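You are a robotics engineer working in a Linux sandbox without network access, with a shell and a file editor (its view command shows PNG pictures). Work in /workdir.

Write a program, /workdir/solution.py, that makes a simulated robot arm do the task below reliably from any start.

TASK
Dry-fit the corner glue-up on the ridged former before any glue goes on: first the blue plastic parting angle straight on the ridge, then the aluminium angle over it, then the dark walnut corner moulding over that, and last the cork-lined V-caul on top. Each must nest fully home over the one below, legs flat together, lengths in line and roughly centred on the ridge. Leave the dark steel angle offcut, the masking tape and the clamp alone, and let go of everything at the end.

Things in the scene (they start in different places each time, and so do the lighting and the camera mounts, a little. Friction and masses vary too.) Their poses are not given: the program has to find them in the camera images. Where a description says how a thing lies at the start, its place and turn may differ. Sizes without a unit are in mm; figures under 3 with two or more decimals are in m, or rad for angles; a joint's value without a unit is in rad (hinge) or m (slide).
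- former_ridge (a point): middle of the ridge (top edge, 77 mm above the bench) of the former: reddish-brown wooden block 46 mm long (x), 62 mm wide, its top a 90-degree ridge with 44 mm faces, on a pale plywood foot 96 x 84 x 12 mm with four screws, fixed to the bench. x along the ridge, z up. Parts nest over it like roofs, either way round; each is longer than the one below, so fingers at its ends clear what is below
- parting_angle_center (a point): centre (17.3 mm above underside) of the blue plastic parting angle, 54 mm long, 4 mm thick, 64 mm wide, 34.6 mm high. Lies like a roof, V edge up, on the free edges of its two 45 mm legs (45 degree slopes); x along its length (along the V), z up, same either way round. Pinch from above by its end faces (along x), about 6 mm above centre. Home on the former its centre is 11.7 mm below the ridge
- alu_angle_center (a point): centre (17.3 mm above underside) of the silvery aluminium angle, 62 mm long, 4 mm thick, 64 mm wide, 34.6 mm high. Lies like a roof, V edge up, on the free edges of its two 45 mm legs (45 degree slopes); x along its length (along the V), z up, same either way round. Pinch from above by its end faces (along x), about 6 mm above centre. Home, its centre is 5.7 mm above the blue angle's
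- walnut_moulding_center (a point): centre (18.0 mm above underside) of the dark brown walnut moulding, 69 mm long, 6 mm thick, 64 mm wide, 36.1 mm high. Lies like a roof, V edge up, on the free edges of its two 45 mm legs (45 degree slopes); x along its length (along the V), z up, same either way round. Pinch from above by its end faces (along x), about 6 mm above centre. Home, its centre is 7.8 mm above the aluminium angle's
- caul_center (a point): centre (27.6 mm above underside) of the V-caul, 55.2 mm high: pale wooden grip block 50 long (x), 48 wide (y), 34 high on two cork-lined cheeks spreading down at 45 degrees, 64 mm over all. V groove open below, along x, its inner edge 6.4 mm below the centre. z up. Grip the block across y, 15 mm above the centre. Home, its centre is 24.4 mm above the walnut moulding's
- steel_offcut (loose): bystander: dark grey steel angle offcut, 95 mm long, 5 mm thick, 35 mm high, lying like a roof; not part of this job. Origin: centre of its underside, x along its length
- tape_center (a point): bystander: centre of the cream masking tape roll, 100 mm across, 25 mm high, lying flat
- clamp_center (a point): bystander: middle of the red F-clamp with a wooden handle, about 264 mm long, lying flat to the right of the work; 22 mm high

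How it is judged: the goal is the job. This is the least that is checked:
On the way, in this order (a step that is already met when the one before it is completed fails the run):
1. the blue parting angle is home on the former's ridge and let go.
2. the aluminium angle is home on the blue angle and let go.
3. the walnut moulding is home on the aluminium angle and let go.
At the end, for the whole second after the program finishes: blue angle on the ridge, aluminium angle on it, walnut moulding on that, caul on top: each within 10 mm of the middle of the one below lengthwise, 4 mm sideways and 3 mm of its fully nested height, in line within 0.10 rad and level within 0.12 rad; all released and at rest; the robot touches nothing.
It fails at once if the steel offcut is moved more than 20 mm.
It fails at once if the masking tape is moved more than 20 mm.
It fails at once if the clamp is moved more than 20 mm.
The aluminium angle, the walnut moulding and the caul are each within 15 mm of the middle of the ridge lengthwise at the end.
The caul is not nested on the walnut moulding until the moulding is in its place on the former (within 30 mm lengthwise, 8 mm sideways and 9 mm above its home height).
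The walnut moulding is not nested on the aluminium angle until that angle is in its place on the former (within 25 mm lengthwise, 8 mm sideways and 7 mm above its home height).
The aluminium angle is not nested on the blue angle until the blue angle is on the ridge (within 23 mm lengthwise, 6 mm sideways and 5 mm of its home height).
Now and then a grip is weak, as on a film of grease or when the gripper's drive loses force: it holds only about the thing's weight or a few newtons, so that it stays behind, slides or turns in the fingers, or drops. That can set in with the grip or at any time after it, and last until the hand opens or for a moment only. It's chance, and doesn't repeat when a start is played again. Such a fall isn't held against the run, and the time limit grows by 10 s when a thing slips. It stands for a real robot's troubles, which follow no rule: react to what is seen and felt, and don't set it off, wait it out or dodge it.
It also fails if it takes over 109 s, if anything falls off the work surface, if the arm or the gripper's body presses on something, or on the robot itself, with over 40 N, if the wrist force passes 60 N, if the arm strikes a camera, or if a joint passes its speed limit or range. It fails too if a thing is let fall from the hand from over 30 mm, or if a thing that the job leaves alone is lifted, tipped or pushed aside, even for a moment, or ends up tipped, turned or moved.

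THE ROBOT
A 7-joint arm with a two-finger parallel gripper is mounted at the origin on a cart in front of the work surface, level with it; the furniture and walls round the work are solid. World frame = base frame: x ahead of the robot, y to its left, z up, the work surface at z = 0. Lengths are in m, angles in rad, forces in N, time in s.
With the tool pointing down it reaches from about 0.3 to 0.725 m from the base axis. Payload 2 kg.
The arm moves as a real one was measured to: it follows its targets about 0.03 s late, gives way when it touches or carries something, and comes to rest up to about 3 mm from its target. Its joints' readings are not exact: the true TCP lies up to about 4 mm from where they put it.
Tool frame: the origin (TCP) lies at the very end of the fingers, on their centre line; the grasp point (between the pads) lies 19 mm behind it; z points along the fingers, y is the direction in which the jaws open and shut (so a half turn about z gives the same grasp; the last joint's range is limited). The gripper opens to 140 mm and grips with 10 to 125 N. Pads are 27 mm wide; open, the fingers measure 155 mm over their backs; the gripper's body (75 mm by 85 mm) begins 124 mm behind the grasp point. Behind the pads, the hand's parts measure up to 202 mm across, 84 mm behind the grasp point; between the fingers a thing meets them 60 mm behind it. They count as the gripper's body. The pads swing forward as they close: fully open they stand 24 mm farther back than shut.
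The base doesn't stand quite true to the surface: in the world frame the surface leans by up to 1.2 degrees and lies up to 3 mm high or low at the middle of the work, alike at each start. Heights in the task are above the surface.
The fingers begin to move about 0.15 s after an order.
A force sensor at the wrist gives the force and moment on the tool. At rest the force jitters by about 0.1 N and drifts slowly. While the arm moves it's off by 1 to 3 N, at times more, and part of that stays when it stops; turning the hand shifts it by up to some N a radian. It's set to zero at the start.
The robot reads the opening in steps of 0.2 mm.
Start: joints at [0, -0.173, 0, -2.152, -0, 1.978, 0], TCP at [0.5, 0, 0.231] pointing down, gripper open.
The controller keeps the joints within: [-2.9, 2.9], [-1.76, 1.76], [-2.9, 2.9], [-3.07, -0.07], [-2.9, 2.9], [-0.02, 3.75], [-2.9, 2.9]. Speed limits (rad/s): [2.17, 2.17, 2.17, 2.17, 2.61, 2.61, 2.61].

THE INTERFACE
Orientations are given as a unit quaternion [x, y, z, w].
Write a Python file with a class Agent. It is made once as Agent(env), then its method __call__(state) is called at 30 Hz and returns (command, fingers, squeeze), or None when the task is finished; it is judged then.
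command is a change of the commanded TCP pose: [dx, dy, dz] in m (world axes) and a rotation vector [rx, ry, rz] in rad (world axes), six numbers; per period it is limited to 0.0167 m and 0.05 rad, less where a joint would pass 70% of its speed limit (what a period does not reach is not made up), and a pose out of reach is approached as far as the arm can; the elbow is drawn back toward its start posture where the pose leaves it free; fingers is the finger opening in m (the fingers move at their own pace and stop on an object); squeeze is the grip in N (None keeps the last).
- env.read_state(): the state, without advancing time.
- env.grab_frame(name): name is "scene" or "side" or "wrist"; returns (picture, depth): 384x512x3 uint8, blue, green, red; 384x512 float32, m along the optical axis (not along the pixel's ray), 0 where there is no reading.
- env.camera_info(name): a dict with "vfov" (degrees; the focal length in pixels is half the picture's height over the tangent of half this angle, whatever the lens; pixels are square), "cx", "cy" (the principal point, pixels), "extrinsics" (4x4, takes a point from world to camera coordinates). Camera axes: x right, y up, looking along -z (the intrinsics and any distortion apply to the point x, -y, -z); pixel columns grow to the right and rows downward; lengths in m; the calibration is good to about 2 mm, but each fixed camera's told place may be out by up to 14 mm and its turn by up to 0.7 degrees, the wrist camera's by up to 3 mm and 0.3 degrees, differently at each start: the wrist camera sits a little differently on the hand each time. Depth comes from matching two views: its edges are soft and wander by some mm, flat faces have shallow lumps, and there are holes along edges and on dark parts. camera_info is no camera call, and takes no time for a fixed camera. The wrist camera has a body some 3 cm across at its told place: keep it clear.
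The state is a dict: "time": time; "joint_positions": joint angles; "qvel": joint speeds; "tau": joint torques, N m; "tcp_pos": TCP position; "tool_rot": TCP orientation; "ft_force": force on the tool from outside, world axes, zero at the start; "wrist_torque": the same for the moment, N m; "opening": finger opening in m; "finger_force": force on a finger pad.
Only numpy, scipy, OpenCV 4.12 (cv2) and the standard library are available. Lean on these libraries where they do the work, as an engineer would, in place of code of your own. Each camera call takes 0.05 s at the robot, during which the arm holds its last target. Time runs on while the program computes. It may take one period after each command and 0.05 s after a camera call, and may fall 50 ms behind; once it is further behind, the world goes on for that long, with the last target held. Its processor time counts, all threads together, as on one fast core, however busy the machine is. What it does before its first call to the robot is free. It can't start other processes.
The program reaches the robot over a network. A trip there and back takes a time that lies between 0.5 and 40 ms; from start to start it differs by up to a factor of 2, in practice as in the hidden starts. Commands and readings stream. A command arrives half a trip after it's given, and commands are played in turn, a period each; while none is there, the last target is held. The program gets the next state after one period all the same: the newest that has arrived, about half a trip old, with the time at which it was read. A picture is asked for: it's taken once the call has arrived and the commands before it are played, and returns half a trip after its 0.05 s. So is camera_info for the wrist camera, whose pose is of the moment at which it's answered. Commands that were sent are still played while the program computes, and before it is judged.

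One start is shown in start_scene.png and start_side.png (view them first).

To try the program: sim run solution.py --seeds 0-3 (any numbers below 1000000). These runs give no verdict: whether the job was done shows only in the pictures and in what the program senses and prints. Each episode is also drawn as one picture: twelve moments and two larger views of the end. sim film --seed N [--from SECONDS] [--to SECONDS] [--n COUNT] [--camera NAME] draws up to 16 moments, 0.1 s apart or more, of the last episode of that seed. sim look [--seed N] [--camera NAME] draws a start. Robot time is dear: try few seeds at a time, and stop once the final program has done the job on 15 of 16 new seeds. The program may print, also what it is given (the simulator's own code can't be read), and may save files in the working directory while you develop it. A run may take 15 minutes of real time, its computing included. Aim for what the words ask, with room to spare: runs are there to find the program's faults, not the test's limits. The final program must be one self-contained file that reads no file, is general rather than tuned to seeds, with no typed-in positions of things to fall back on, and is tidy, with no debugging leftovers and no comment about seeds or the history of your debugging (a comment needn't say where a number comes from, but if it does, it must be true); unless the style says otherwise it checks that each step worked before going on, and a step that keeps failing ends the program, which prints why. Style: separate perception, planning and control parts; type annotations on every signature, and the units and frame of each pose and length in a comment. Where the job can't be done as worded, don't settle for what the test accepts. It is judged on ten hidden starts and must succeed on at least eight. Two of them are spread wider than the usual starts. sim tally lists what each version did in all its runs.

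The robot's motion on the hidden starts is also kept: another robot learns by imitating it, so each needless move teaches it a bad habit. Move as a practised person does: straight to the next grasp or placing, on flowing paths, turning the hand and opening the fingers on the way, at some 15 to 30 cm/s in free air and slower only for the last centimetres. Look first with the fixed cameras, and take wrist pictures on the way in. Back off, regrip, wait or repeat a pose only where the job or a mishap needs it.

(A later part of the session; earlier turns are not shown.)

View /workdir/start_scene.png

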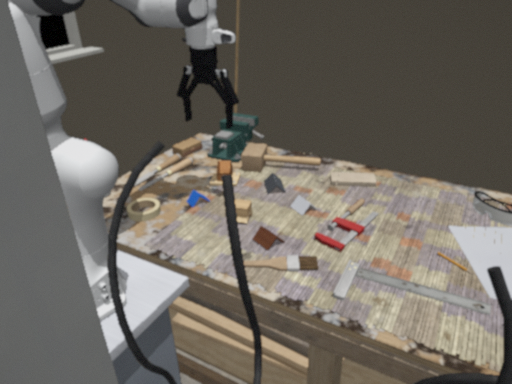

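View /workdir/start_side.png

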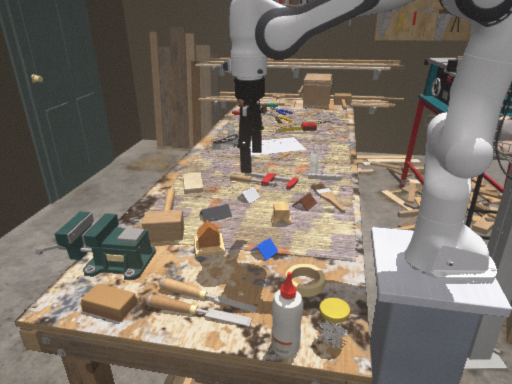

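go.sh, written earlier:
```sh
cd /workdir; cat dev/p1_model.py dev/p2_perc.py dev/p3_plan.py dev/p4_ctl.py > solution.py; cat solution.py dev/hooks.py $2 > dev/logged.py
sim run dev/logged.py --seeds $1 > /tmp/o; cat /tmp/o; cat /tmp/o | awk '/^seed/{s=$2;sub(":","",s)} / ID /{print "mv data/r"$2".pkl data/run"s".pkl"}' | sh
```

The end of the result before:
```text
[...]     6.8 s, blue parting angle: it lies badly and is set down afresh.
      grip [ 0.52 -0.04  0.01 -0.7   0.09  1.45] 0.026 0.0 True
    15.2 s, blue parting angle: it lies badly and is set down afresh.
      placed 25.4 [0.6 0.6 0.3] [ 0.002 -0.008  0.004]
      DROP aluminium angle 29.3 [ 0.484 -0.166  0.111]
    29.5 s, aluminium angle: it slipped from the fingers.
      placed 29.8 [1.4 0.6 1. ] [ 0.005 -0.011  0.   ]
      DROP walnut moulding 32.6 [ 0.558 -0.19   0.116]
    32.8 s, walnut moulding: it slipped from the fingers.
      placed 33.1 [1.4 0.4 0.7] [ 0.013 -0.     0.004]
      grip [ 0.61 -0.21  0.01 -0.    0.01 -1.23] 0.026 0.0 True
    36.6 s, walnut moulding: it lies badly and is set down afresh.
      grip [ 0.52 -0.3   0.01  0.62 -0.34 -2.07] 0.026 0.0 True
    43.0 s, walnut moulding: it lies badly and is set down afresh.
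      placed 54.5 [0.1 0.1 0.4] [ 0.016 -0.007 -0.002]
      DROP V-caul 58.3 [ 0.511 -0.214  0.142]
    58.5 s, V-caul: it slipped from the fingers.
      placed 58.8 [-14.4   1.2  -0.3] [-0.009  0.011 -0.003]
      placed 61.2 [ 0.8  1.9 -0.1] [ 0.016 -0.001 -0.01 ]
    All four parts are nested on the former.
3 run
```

```bash
cd /workdir && cat dev/go.sh && wc -l dev/p*.py solution.py && cat dev/p1_model.py dev/p2_perc.py | head -c 29000
```

```bash
cd /workdir && cat dev/p1_model.py dev/p2_perc.py | tail -c +29001; cat dev/hooks.py
```

```bash
cd /workdir && cat dev/p3_plan.py
```

```bash
cd /workdir && cat dev/p4_ctl.py
```

```text
cd /workdir; cat dev/p1_model.py dev/p2_perc.py dev/p3_plan.py dev/p4_ctl.py > solution.py; cat solution.py dev/hooks.py $2 > dev/logged.py
sim run dev/logged.py --seeds $1 > /tmp/o; cat /tmp/o; cat /tmp/o | awk '/^seed/{s=$2;sub(":","",s)} / ID /{print "mv data/r"$2".pkl data/run"s".pkl"}' | sh
   242 dev/p1_model.py
   574 dev/p2_perc.py
   308 dev/p3_plan.py
   362 dev/p4_ctl.py
    16 dev/prof.py
  1486 solution.py
  2988 total
"""Dry-fit a corner glue-up: nest three angles and a V-caul on a ridged former.

Lengths are in m, angles in rad, forces in N and times in s.  A pose is a 4x4 matrix that takes
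points from a body's own frame to the world (robot base) frame, unless its comment says otherwise.
A part's own frame has its origin in the middle of its V groove (the former's: of its ridge),
x along the V and z up.
"""
from __future__ import annotations

from dataclasses import dataclass
from itertools import product
from typing import Any, Generator, Optional, Sequence

import cv2
import numpy as np
from scipy import ndimage
from scipy.optimize import linear_sum_assignment
from scipy.spatial.transform import Rotation

Array = np.ndarray
cv2.setNumThreads(1)


class Mishap(Exception):
    """A step went wrong and may be tried again."""


class GiveUp(Exception):
    """The job cannot go on."""


# ======================================================================================
# Geometry and the things in the job
# ======================================================================================

def make_pose(rotation: Array, position: Sequence[float]) -> Array:
    """Pose from a 3x3 rotation and a position (m)."""
    pose = np.eye(4)
    pose[:3, :3], pose[:3, 3] = rotation, position
    return pose


def shift(x: float = 0.0, y: float = 0.0, z: float = 0.0) -> Array:
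    """Pure translation (m)."""
    return make_pose(np.eye(3), (x, y, z))


def turn(x: float = 0.0, y: float = 0.0, z: float = 0.0) -> Array:
    """Pure rotation by a rotation vector (rad)."""
    return make_pose(cv2.Rodrigues(np.array([x, y, z], float))[0], (0.0, 0.0, 0.0))


def rotation_vector(rotation: Array) -> Array:
    """Rotation vector (rad) of a 3x3 rotation."""
    return Rotation.from_matrix(rotation).as_rotvec()


def apply(pose: Array, points: Array) -> Array:
    """Points (..., 3) (m) taken through a pose."""
    return points @ pose[:3, :3].T + pose[:3, 3]


def heading(pose: Array) -> float:
    """Direction (rad, about world z) of a pose's x axis."""
    return float(np.arctan2(pose[1, 0], pose[0, 0]))


def lean_of(pose: Array) -> float:
    """Angle (rad) between a pose's z axis and that of the frame it is given in."""
    return float(np.arccos(np.clip(pose[2, 2], -1, 1)))


def wrap(angle: float, period: float = 2 * np.pi) -> float:
    """The angle (rad) brought to within half a period of zero."""
    return (angle + period / 2) % period - period / 2


@dataclass
class Solid:
    """A convex body: the points p (m, own frame) with normals . p <= offsets."""
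    normals: Array
    offsets: Array

    def outside(self, points: Array) -> Array:
        """How far (m) each point lies beyond the farthest face; negative inside."""
        return (points @ self.normals.T - self.offsets).max(-1)

    def hit(self, origins: Array, rays: Array) -> Array:
        """The multiple of each ray at which it enters the body; inf for a miss."""
        slope = self.normals @ np.atleast_2d(rays).T
        slope[np.abs(slope) < 1e-9] = 1e-9
        along = (self.offsets[:, None] - self.normals @ np.atleast_2d(origins).T) / slope
        enter = np.where(slope < 0, along, -np.inf).max(0)
        leave = np.where(slope > 0, along, np.inf).min(0)
        return np.where(enter < leave, enter, np.inf)


@dataclass
class Shape:
    """A rigid union of convex bodies, with samples of its surface (m, own frame)."""
    solids: list[Solid]
    faces: Array        # rows of (point, normal), kept away from the edges, where depth is soft
    edges: Array        # rows of (point, normal of one face, normal of the other)

    @staticmethod
    def prism(outline: Sequence[Sequence[float]], length: float) -> Shape:
        """A convex outline of (y, z) corners, counter-clockwise, drawn out along x (m)."""
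        corners, half = np.array(outline, float), length / 2
        sides = np.roll(corners, -1, 0) - corners
        spans = np.linalg.norm(sides, axis=1)
        outward = np.c_[np.zeros(len(sides)), sides[:, 1] / spans, -sides[:, 0] / spans]
        solid = Solid(np.vstack([outward, [1, 0, 0], [-1, 0, 0]]), np.r_[(outward[:, 1:] * corners).sum(1), half, half])

        def spread(low: float, high: float, step: float) -> Array:
            return np.linspace(low, high, max(int((high - low) / step + 1.01), 0) if high >= low else 0)

        inset, face_step, edge_step = 0.004, 0.004, 0.003
        faces, edges = [], []
        for i, (corner, side, span) in enumerate(zip(corners, sides, spans)):
            faces += [[x, *(corner + side * s / span), *outward[i]] for s in spread(inset, span - inset, face_step)
                      for x in spread(inset - half, half - inset, face_step)]
            edges += [[x, *corner, *outward[i - 1], *outward[i]]
                      for x in spread(edge_step - half, half - edge_step, edge_step)]
            edges += [[end * half, *(corner + side * s / span), end, 0, 0, *outward[i]]
                      for s in spread(edge_step, span - edge_step, edge_step) for end in (1, -1)]
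        low, high = corners.min(0), corners.max(0)
        faces += [[end * half, y, z, end, 0, 0] for y in spread(low[0], high[0], face_step)
                  for z in spread(low[1], high[1], face_step) for end in (1, -1)
                  if solid.outside(np.array([0.0, y, z])) < -inset]
        return Shape([solid], np.array(faces), np.array(edges))

    @staticmethod
    def union(pieces: Sequence[Shape]) -> Shape:
        """The pieces as one shape, less the samples that lie where they meet."""
        def exposed(owner: Shape, samples: Array, margin: float) -> Array:
            for solid in (s for piece in pieces if piece is not owner for s in piece.solids):
                samples = samples[solid.outside(samples[:, :3]) > margin]
            return samples

        return Shape([solid for piece in pieces for solid in piece.solids],
                     np.vstack([exposed(piece, piece.faces, 0.003) for piece in pieces]),
                     np.vstack([exposed(piece, piece.edges, 1e-4) for piece in pieces]))

    def moved(self, pose: Array) -> Shape:
        """The shape taken through a pose."""
        def carry(rows: Array) -> Array:
            turned = (rows.reshape(-1, 3) @ pose[:3, :3].T).reshape(rows.shape)
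            turned[:, :3] += pose[:3, 3]
            return turned

        normals = [solid.normals @ pose[:3, :3].T for solid in self.solids]
        solids = [Solid(n, solid.offsets + n @ pose[:3, 3]) for n, solid in zip(normals, self.solids)]
        return Shape(solids, carry(self.faces), carry(self.edges))

    def hit(self, origins: Array, rays: Array) -> Array:
        """The multiple of each ray (own frame) at which it first meets the shape; inf for a miss."""
        return np.min([solid.hit(origins, rays) for solid in self.solids], axis=0)

    def in_sight(self, eye: Array, samples: Array) -> Array:
        """Those of the samples that the shape itself does not hide from the eye (m, own frame)."""
        return samples[self.hit(eye, samples[:, :3] - eye) > 1 - 0.001 / np.linalg.norm(eye)]

    def faces_seen(self, eye: Array, squareness: float) -> Array:
        """The face samples that show from the eye (m, own frame), at an angle whose cosine exceeds `squareness`."""
        to_eye = eye - self.faces[:, :3]
        return self.in_sight(eye, self.faces[(to_eye * self.faces[:, 3:]).sum(1) > squareness * np.linalg.norm(to_eye, axis=1)])

    def outline_seen(self, eye: Array) -> Array:
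        """The edge samples that form the outline from the eye (m, own frame)."""
        to_eye = eye - self.edges[:, :3]
        one, other = (to_eye * self.edges[:, 3:6]).sum(1), (to_eye * self.edges[:, 6:9]).sum(1)
        return self.in_sight(eye, self.edges[one * other < 0])

    @property
    def top(self) -> float:
        """Own z (m) of the top, above the origin."""
        return float(1 - self.hit(np.array([0.0, 1e-6, 1.0]), np.array([0.0, 0.0, -1.0]))[0])


def box(length: float, width: float, low: float, high: float) -> Shape:
    """A box centred in x and y that reaches from z = low to z = high (m)."""
    return Shape.prism([(-width / 2, low), (width / 2, low), (width / 2, high), (-width / 2, high)], length)


def v_section(length: float, thickness: float, inner_leg: float) -> Shape:
    """Two mitred legs at 45 degrees; inner_leg is their width along the inside of the V (m)."""
    run, rise = inner_leg / np.sqrt(2), thickness / np.sqrt(2)
    leg = Shape.prism([(0, 0), (run, -run), (run + rise, rise - run), (0, 2 * rise)], length)
    return Shape.union([leg, leg.moved(turn(z=np.pi))])


@dataclass(frozen=True, eq=False)
class Kind:
    """What is known of a thing before it is seen."""
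    name: str
    shape: Shape
    underside: float                # m, own z of the bench when it stands upright there
    tint: tuple[float, float]       # log(red / green) and log(blue / green) of its colour
    shade: float                    # log of its brightness relative to the bench's

    def has_tint(self, tints: Array) -> Array:
        """Which of the tints (..., 2) could be this thing's."""
        return np.linalg.norm(tints - self.tint, axis=-1) < 0.12 + 0.55 * np.linalg.norm(self.tint)


@dataclass(frozen=True, eq=False)
class Part(Kind):
    """A thing that is to be stacked."""
    widths: tuple[float, float]     # m, between the pads when they close along its x, and along its y
    jaw_axis: int                   # which of those two it is stacked by
    tip_height: float               # m, own z of the TCP in that grip
    hubs: tuple[float, float]       # m, own z of the TCP in each of the two grips when it has fallen over
    tumbles: tuple[Array, ...]      # rotations from upright to the other ways in which it can lie

    @property
    def width(self) -> float:
        """Distance (m) between the pads when it is gripped for stacking."""
        return self.widths[self.jaw_axis]


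def angle_part(name: str, length: float, thickness: float, tint: tuple[float, float], shade: float) -> Part:
    """An angle section with 45 mm legs, of a length and thickness (m)."""
    underside = (thickness - 0.045) / np.sqrt(2)
    return Part(name, v_section(length, thickness, 0.045 - thickness), underside, tint, shade,
                (length, 0.064), 0, underside + 0.008, (-0.006, underside), (turn(x=0.75 * np.pi), turn(y=np.pi / 2)))


# Only the top of the former's foot is modelled, as its upper edges are the ones that show.  The
# block floats a hair above it, so that the line where the two meet counts as an outline.
FORMER = Kind("former", Shape.union([
    Shape.prism([(-0.0311, -0.0648), (0.0311, -0.0648), (0.0311, -0.0311), (0, 0), (-0.0311, -0.0311)], 0.046),
    box(0.096, 0.084, -0.0655, -0.065)]), -0.077, (0.33, -0.39), -0.45)
STEEL = Kind("steel offcut", v_section(0.095, 0.005, 0.040), -0.0283, (-0.01, 0.03), -0.65)
BLUE = angle_part("blue parting angle", 0.054, 0.004, (-0.55, 0.54), -0.5)
ALU = angle_part("aluminium angle", 0.062, 0.004, (0.0, -0.01), 0.1)
WALNUT = angle_part("walnut moulding", 0.069, 0.006, (0.36, -0.30), -0.8)
CAUL = Part("V-caul", Shape.union([box(0.050, 0.048, 0.0, 0.034), v_section(0.050, 0.015, 0.030)]), -0.0212,
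            (0.16, -0.29), 0.0, (0.050, 0.048), 1, 0.004, (0.012, 0.014),
            (turn(x=1.75), turn(y=np.pi / 2), turn(x=np.pi)))
STACK_ORDER = (BLUE, ALU, WALNUT, CAUL)
KINDS = (FORMER, STEEL, *STACK_ORDER)


# ======================================================================================
# Perception
# ======================================================================================

CELL = 0.003                            # m, side of a height map's cell
MAP_CORNER = np.array([0.12, -0.75])    # m, world x and y of cell (0, 0)
MAP_SIZE = (240, 500)                   # cells along world x and y
REACH = (0.28, 0.75)                    # m from the base axis, within which things are sought
MAP_XY = MAP_CORNER + CELL * np.indices(MAP_SIZE).transpose(1, 2, 0)    # m, world x and y of each cell
LOW_RELIEF = 0.007                      # m, below which a rise is taken for the bench or for noise
STAMP_RADIUS = 24                       # cells
STAMP_YAWS = np.arange(0.0, np.pi, np.pi / 24)


def look_up(cells: Array, xy: Array) -> Array:
    """The values that a map's cells hold at world xy (..., 2) (m)."""
    index = np.clip(np.rint((xy - MAP_CORNER) / CELL).astype(int), 0, np.array(MAP_SIZE) - 1)
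    return cells[index[..., 0], index[..., 1]]


def tints_of(colours: Array) -> Array:
    """Log(red / green) and log(blue / green) of (..., 3) blue, green, red colours."""
    logs = np.log(colours.astype(np.float32) + 8)
    return logs[..., [2, 0]] - logs[..., 1:2]


class View:
    """One colour and depth picture, with the camera that took it."""

    def __init__(self, colour: Array, depth: Array, info: dict[str, Any]) -> None:
        self.colour, self.depth = colour, depth
        self.focal = depth.shape[0] / 2 / np.tan(np.radians(info["vfov"]) / 2)      # pixels
        self.centre = np.array([info["cx"], info["cy"]])                             # pixels
        self.pose = np.linalg.inv(info["extrinsics"]) @ turn(x=np.pi)               # x right, y down, z ahead

    def project(self, points: Array) -> tuple[Array, Array]:
        """Pixels (column, row) and depths (m) of world points."""
        local = (points - self.pose[:3, 3]) @ self.pose[:3, :3]
        return local[:, :2] / local[:, 2:] * self.focal + self.centre, local[:, 2]

    def contains(self, pixels: Array, border: int) -> Array:
        """Which pixels lie at least `border` pixels inside the picture."""
        return ((pixels >= border) & (pixels < np.array(self.depth.shape[::-1]) - 1 - border)).all(1)

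    def rays_at(self, rows: Array, columns: Array) -> Array:
        """Rays through pixels, in the camera's frame, of unit depth."""
        return np.stack([(columns - self.centre[0]) / self.focal, (rows - self.centre[1]) / self.focal, np.ones(rows.shape)], -1)

    def points_at(self, rows: Array, columns: Array) -> Array:
        """World points (m) seen at pixels."""
        return apply(self.pose, self.rays_at(rows, columns) * self.depth[rows, columns, None])

    def cloud(self, stride: int) -> tuple[Array, Array]:
        """World points (m) and colours of the pixels that do not straddle a step in depth."""
        kernel = np.ones((3, 3), np.uint8)
        spread = cv2.morphologyEx(cv2.medianBlur(self.depth, 3), cv2.MORPH_GRADIENT, kernel)
        sound = (self.depth > 0) & (spread < 9 * self.depth / self.focal)
        rows, columns = (stride * index for index in np.nonzero(sound[::stride, ::stride]))
        return self.points_at(rows, columns), self.colour[rows, columns]


@dataclass
class Bench:
    """The work surface: z = plane . (x, y, 1) in the world (m)."""
    plane: Array

    @staticmethod
    def fit(points: Array, band: float) -> Bench:
        """The plane with the most world points (m) within `band` (m) of it, of those within reach."""
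        reach = np.hypot(points[:, 0], points[:, 1])
        points = points[(np.abs(points[:, 2]) < 0.04) & (points[:, 0] > REACH[0]) & (reach < REACH[1])]
        picks = np.random.default_rng(0).integers(len(points), size=1500)
        design, heights = np.c_[points[picks, :2], np.ones(len(picks))], points[picks, 2]
        trials = (np.linalg.pinv(design[:900].reshape(-1, 3, 3)) @ heights[:900].reshape(-1, 3, 1))[..., 0]
        plane = trials[np.minimum(np.abs(trials @ design.T - heights), band).sum(1).argmin()]
        for _ in range(3):
            near = np.abs(heights - design @ plane) < band
            plane = np.linalg.lstsq(design[near], heights[near], rcond=None)[0]
        return Bench(plane)

    def height(self, points: Array) -> Array:
        """Height (m) of world points above the surface."""
        return points[..., 2] - points[..., :2] @ self.plane[:2] - self.plane[2]

    def frame(self, xy: Array, yaw: float) -> Array:
        """Pose on the surface at world xy (m), z along its normal, turned by yaw (rad)."""
        return shift(*xy, xy @ self.plane[:2] + self.plane[2]) @ turn(self.plane[1], -self.plane[0]) @ turn(z=yaw)


@dataclass
class HeightMap:
    """The bench from above; cell (i, j) lies at world xy = MAP_CORNER + CELL * (i, j)."""
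    weight: Array       # trust in each cell, 0 where it was not seen
    layers: Array       # per cell: height (m), the two tints and the shade, as in Kind

    @staticmethod
    def of(points: Array, colours: Array, bench: Bench, ceiling: Array | float, blur: float) -> HeightMap:
        """Map of the world points (m) lower than `ceiling` (m), spread over `blur` cells."""
        heights = bench.height(points)
        cells = np.rint((points[:, :2] - MAP_CORNER) / CELL).astype(int)
        keep = (heights > -0.015) & (heights < ceiling) & (cells >= 0).all(1) & (cells < MAP_SIZE).all(1)
        index = cells[keep, 0] * MAP_SIZE[1] + cells[keep, 1]
        shade = np.log(colours[keep].astype(np.float32) + 8).mean(1)
        values = (None, heights[keep], *tints_of(colours[keep]).T, shade - np.median(shade[::7]))
        count, *sums = (cv2.GaussianBlur(np.bincount(index, value, np.prod(MAP_SIZE)).reshape(MAP_SIZE)
                                         .astype(np.float32), (0, 0), blur) for value in values)
        return HeightMap(np.clip(6 * count - 0.2, 0, 1), np.dstack(sums) / np.maximum(count, 1e-3)[..., None])

    def aligned_to(self, other: HeightMap) -> HeightMap:
        """This map shifted to agree with the other, which takes out its camera's placing error."""
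        span = 8
        inner = np.s_[span:-span, span:-span]
        mine, theirs = (np.clip(m.layers[..., 0], 0, 0.08) for m in (self, other))
        trust, theirs = other.weight[inner], theirs[inner]

        def slide(image: Array, kernel: Array) -> Array:
            return cv2.matchTemplate(image, kernel, cv2.TM_CCORR)

        agreement = slide(self.weight * mine, trust * theirs) / np.sqrt(
            slide(self.weight * mine ** 2, trust) * slide(self.weight, trust * theirs ** 2) + 1e-9)
        offset = span - np.array(np.unravel_index(agreement.argmax(), agreement.shape))
        return HeightMap(np.roll(self.weight, offset, (0, 1)), np.roll(self.layers, offset, (0, 1)))

    def merged(self, other: HeightMap, trust: float) -> HeightMap:
        """Weighted mean of the two maps, the other counting `trust` times as much."""
        share = trust * other.weight / np.maximum(self.weight + trust * other.weight, 1e-6)
        return HeightMap(np.maximum(self.weight, other.weight),
                         self.layers + share[..., None] * (other.layers - self.layers))

    def without(self, known: Array) -> HeightMap:
        """The map with no trust in the raised cells that the known heights (m, per cell) explain."""
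        known = cv2.dilate(known, np.ones((5, 5), np.uint8))
        return HeightMap(self.weight * ((known < LOW_RELIEF) | (self.layers[..., 0] > known + LOW_RELIEF)), self.layers)

    def peaks(self) -> Array:
        """World xy (m) of the raised spots within reach."""
        smooth = (cv2.GaussianBlur(self.weight * self.layers[..., 0], (0, 0), 4)
                  / (cv2.GaussianBlur(self.weight, (0, 0), 4) + 0.1))
        crest = (smooth > LOW_RELIEF) & (smooth == cv2.dilate(smooth, np.ones((17, 17), np.uint8)))
        spots = MAP_XY[crest]
        reach = np.linalg.norm(spots, axis=1)
        return spots[(reach > REACH[0]) & (reach < REACH[1]) & (spots[:, 0] > 0.25)]


@dataclass
class Match:
    """A thing's rough pose from a height map; the cost is near 0 for a sure match."""
    pose: Array
    cost: float


class Stamps:
    """A thing's heights from above, at every yaw, for matching against a height map."""

    def __init__(self, kind: Kind) -> None:
        self.kind = kind
        self.rest = shift(z=-kind.underside)     # its pose in the frame of the surface under it
        size = 2 * STAMP_RADIUS + 1
        grid = CELL * (np.indices((size, size)).reshape(2, -1).T - STAMP_RADIUS)
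        heights, masks = [], []
        for yaw in STAMP_YAWS:
            to_own = np.linalg.inv(turn(z=yaw) @ self.rest)
            drop = kind.shape.hit(apply(to_own, np.c_[grid, np.ones(len(grid))]), -to_own[:3, 2])
            height = np.where(np.isfinite(drop), 1 - drop, 0).reshape(size, size).astype(np.float32)
            masks.append(cv2.dilate((height > 0).astype(np.uint8), cv2.getStructuringElement(cv2.MORPH_ELLIPSE, (9, 9))))
            heights.append(cv2.GaussianBlur(height, (0, 0), 0.7))
        self.heights = np.array(heights).reshape(len(heights), -1)
        self.masks = np.array(masks, np.float32).reshape(len(masks), -1)

    def match(self, scene: HeightMap, bench: Bench, near: Array, span: int) -> Match:
        """The best placing within `span` cells of world xy `near` (m)."""
        reach, size = STAMP_RADIUS + span, 2 * STAMP_RADIUS + 1
        centre = np.clip(np.rint((near - MAP_CORNER) / CELL).astype(int), reach, np.array(MAP_SIZE) - reach - 1)
        area = np.s_[centre[0] - reach:centre[0] + reach + 1, centre[1] - reach:centre[1] + reach + 1]
        weight, layers = scene.weight[area], scene.layers[area]
        ones, first, second = (np.lib.stride_tricks.sliding_window_view(weight * layers[..., 0] ** power, (size, size))
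                               .reshape(-1, size * size) for power in range(3))
        energy = ones @ (self.heights ** 2).T
        prior = 0.03 * (self.heights ** 2).sum(1)       # an unseen placing must not count as a good one
        misfit = (second @ self.masks.T - 2 * first @ self.heights.T + energy + prior) / (energy + prior)
        place, yaw = np.unravel_index(misfit.argmin(), misfit.shape)
        i, j = divmod(place, 2 * span + 1)
        crown = self.heights[yaw].reshape(size, size) > 0.45 * self.heights[yaw].max()
        trust = weight[i:i + size, j:j + size][crown] + 1e-6
        look = np.average(layers[i:i + size, j:j + size, 1:][crown], 0, trust)
        oddness = np.linalg.norm((look - [*self.kind.tint, self.kind.shade]) / [0.35, 0.35, 0.9])
        xy = MAP_CORNER + CELL * (centre - span + [i, j])
        return Match(bench.frame(xy, STAMP_YAWS[yaw]) @ self.rest, float(3 * misfit[place, yaw] + 0.7 * oddness))


@dataclass
class Fit:
    """A pose refined on one picture, and how well the picture bears it out."""
    pose: Array
    seen: float         # share of the faces turned to the camera that nothing hides
    faces: float        # share of those that lie at the expected depth
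    edges: float        # share of the visible outline that lies on an edge in the picture
    tint: Array         # of the faces, as in Kind

    @property
    def sound(self) -> bool:
        """Whether the pose can be relied on."""
        return self.seen > 0.08 and self.faces > 0.75 and self.edges > 0.5

    @property
    def close(self) -> bool:
        """Whether the fit is so good that no other guess need be tried."""
        return self.sound and self.faces > 0.9 and self.edges > 0.75

    def merit(self) -> float:
        """A figure by which to rank fits."""
        return self.sound + self.faces + self.edges + 0.3 * self.seen


class Fitter:
    """Refines poses on one picture: faces are drawn to the depth, outlines to the colour edges."""

    def __init__(self, view: View) -> None:
        self.view = view
        self.tones = cv2.GaussianBlur(view.colour.astype(np.float32), (0, 0), 0.6)
        self.nearest = cv2.erode(np.where(view.depth > 0, view.depth, np.float32(9)), np.ones((7, 7), np.uint8))

    def _face_terms(self, faces: Array, pose: Array, slack: float) -> tuple[Array, Array, Array]:
        """World points, normals and the measured surface's distance (m) along them."""
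        points, normals = apply(pose, faces[:, :3]), faces[:, 3:] @ pose[:3, :3].T
        pixels, depths = self.view.project(points)
        inside = self.view.contains(pixels, 2)
        points, normals, depths = points[inside], normals[inside], depths[inside]
        columns, rows = np.rint(pixels[inside]).astype(int).T
        measured = self.view.depth[rows, columns]
        gaps = ((points - self.view.pose[:3, 3]) * normals).sum(1) * (measured / depths - 1)
        free = (measured > 0) & (self.nearest[rows, columns] > depths - slack)
        return points[free], normals[free], gaps[free]

    def _edge_terms(self, edges: Array, pose: Array, slack: float, span: float) -> tuple[Array, Array, Array]:
        """World points, directions across the outline and the colour edge's distance (m) along them."""
        points = apply(pose, edges[:, :3])
        pixels, depths = self.view.project(points)
        free = self.view.contains(pixels, 8)
        columns, rows = np.rint(pixels[free]).astype(int).T
        free[free] = self.nearest[rows, columns] > depths[free] - slack
        points, pixels, depths = points[free], pixels[free], depths[free]
        if not len(points):
            return points, points, depths
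        across = np.cross(np.cross(edges[free, 3:6], edges[free, 6:9]) @ pose[:3, :3].T, points - self.view.pose[:3, 3])
        across /= np.linalg.norm(across, axis=1, keepdims=True)
        normal = (across @ self.view.pose[:3, :3])[:, :2]
        metres = depths / self.view.focal * np.linalg.norm(normal, axis=1)
        normal /= np.linalg.norm(normal, axis=1, keepdims=True)
        steps = np.arange(-span - 0.5, span + 0.6, 0.5)
        probes = pixels[:, None] + steps[:, None] * normal[:, None]
        profile = sum(cv2.remap(self.tones, (probes + side * normal[:, None, ::-1] * [1, -1]).astype(np.float32),
                                None, cv2.INTER_LINEAR) for side in (-1.3, 0.0, 1.3)) / 3
        steps = steps[1:-1]
        contrast = np.linalg.norm(profile[:, 2:] - profile[:, :-2], axis=2)
        best = (contrast * np.exp(-0.5 * (steps / span) ** 2)).argmax(1)
        peak = contrast ** 4 * (np.abs(steps - steps[best, None]) < 1.1)
        offsets = (peak * steps).sum(1) / (peak.sum(1) + 1e-12)
        return points, across, np.where(contrast.max(1) > 4.0, offsets, 5 * span) * metres

    def refine(self, shape: Shape, guess: Array, tilt_sigma: float) -> Fit:
        """Fit a shape from a guessed pose; tilt_sigma (rad) is how far it may lean from the guess."""
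        pose = guess.copy()
        stiffness = np.diag(1 / np.array([0.01, 0.01, 0.01, tilt_sigma, tilt_sigma, 0.2]) ** 2)
        for scale, span in ((0.004, 5.0), (0.002, 4.0), (0.0012, 2.5), (0.001, 2.0)):
            eye = apply(np.linalg.inv(pose), self.view.pose[:3, 3])
            faces, edges = shape.faces_seen(eye, 0.2), shape.outline_seen(eye)
            for _ in range(2):
                slack = 0.010 + 2 * scale
                face, edge = self._face_terms(faces, pose, slack), self._edge_terms(edges, pose, slack + 0.01, span)
                points, directions, gaps = (np.concatenate(pair) for pair in zip(face, edge))
                trust = np.r_[np.full(len(face[2]), 1 / 0.003 ** 2), np.full(len(edge[2]), 1 / 0.0015 ** 2)]
                jacobian = np.c_[directions, np.cross(points - pose[:3, 3], directions)]
                drift = np.r_[pose[:3, 3] - guess[:3, 3], cv2.Rodrigues(pose[:3, :3] @ guess[:3, :3].T)[0][:, 0]]
                step = np.zeros(6)
                for _ in range(3):
                    weighted = jacobian.T * (trust / (1 + ((gaps - jacobian @ step) / (1.5 * scale)) ** 2) ** 2)
                    step = np.linalg.solve(weighted @ jacobian + stiffness, weighted @ gaps - stiffness @ drift)
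                pose = make_pose(turn(*step[3:])[:3, :3] @ pose[:3, :3], pose[:3, 3] + step[:3])
        columns, rows = np.rint(self.view.project(face[0])[0]).astype(int).T
        tint = tints_of(self.tones[rows, columns].sum(0) / max(len(rows), 1))
        return Fit(pose, len(face[2]) / max(len(faces), 1),
                   (np.abs(face[2]) < 0.0025).sum() / max(len(face[2]), 1),
                   (np.abs(edge[2]) < 0.0012).sum() / max(len(edge[2]), 1), tint)

    def best(self, shape: Shape, guesses: Sequence[Array], tilt_sigma: float) -> Fit:
        """The first close fit from the guessed poses, or else the best."""
        fits = []
        for guess in guesses:
            fits.append(self.refine(shape, guess, tilt_sigma))
            if fits[-1].close:
                return fits[-1]
        return max(fits, key=Fit.merit)


class Blob:
    """The pixels of a wrist picture that may be a fallen part, and the search for how it lies."""
    BORDER = 40     # pixels

    def __init__(self, part: Part, fitter: Fitter, bench: Bench, known: Array, near: Array, ceiling: float) -> None:
        """`known` is the height (m per map cell) of the other things; the part lies near world xy `near` (m)."""
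        self.part, self.fitter, self.bench, self.view = part, fitter, bench, fitter.view
        points = self.view.points_at(*np.indices(self.view.depth.shape))
        self.heights =
```

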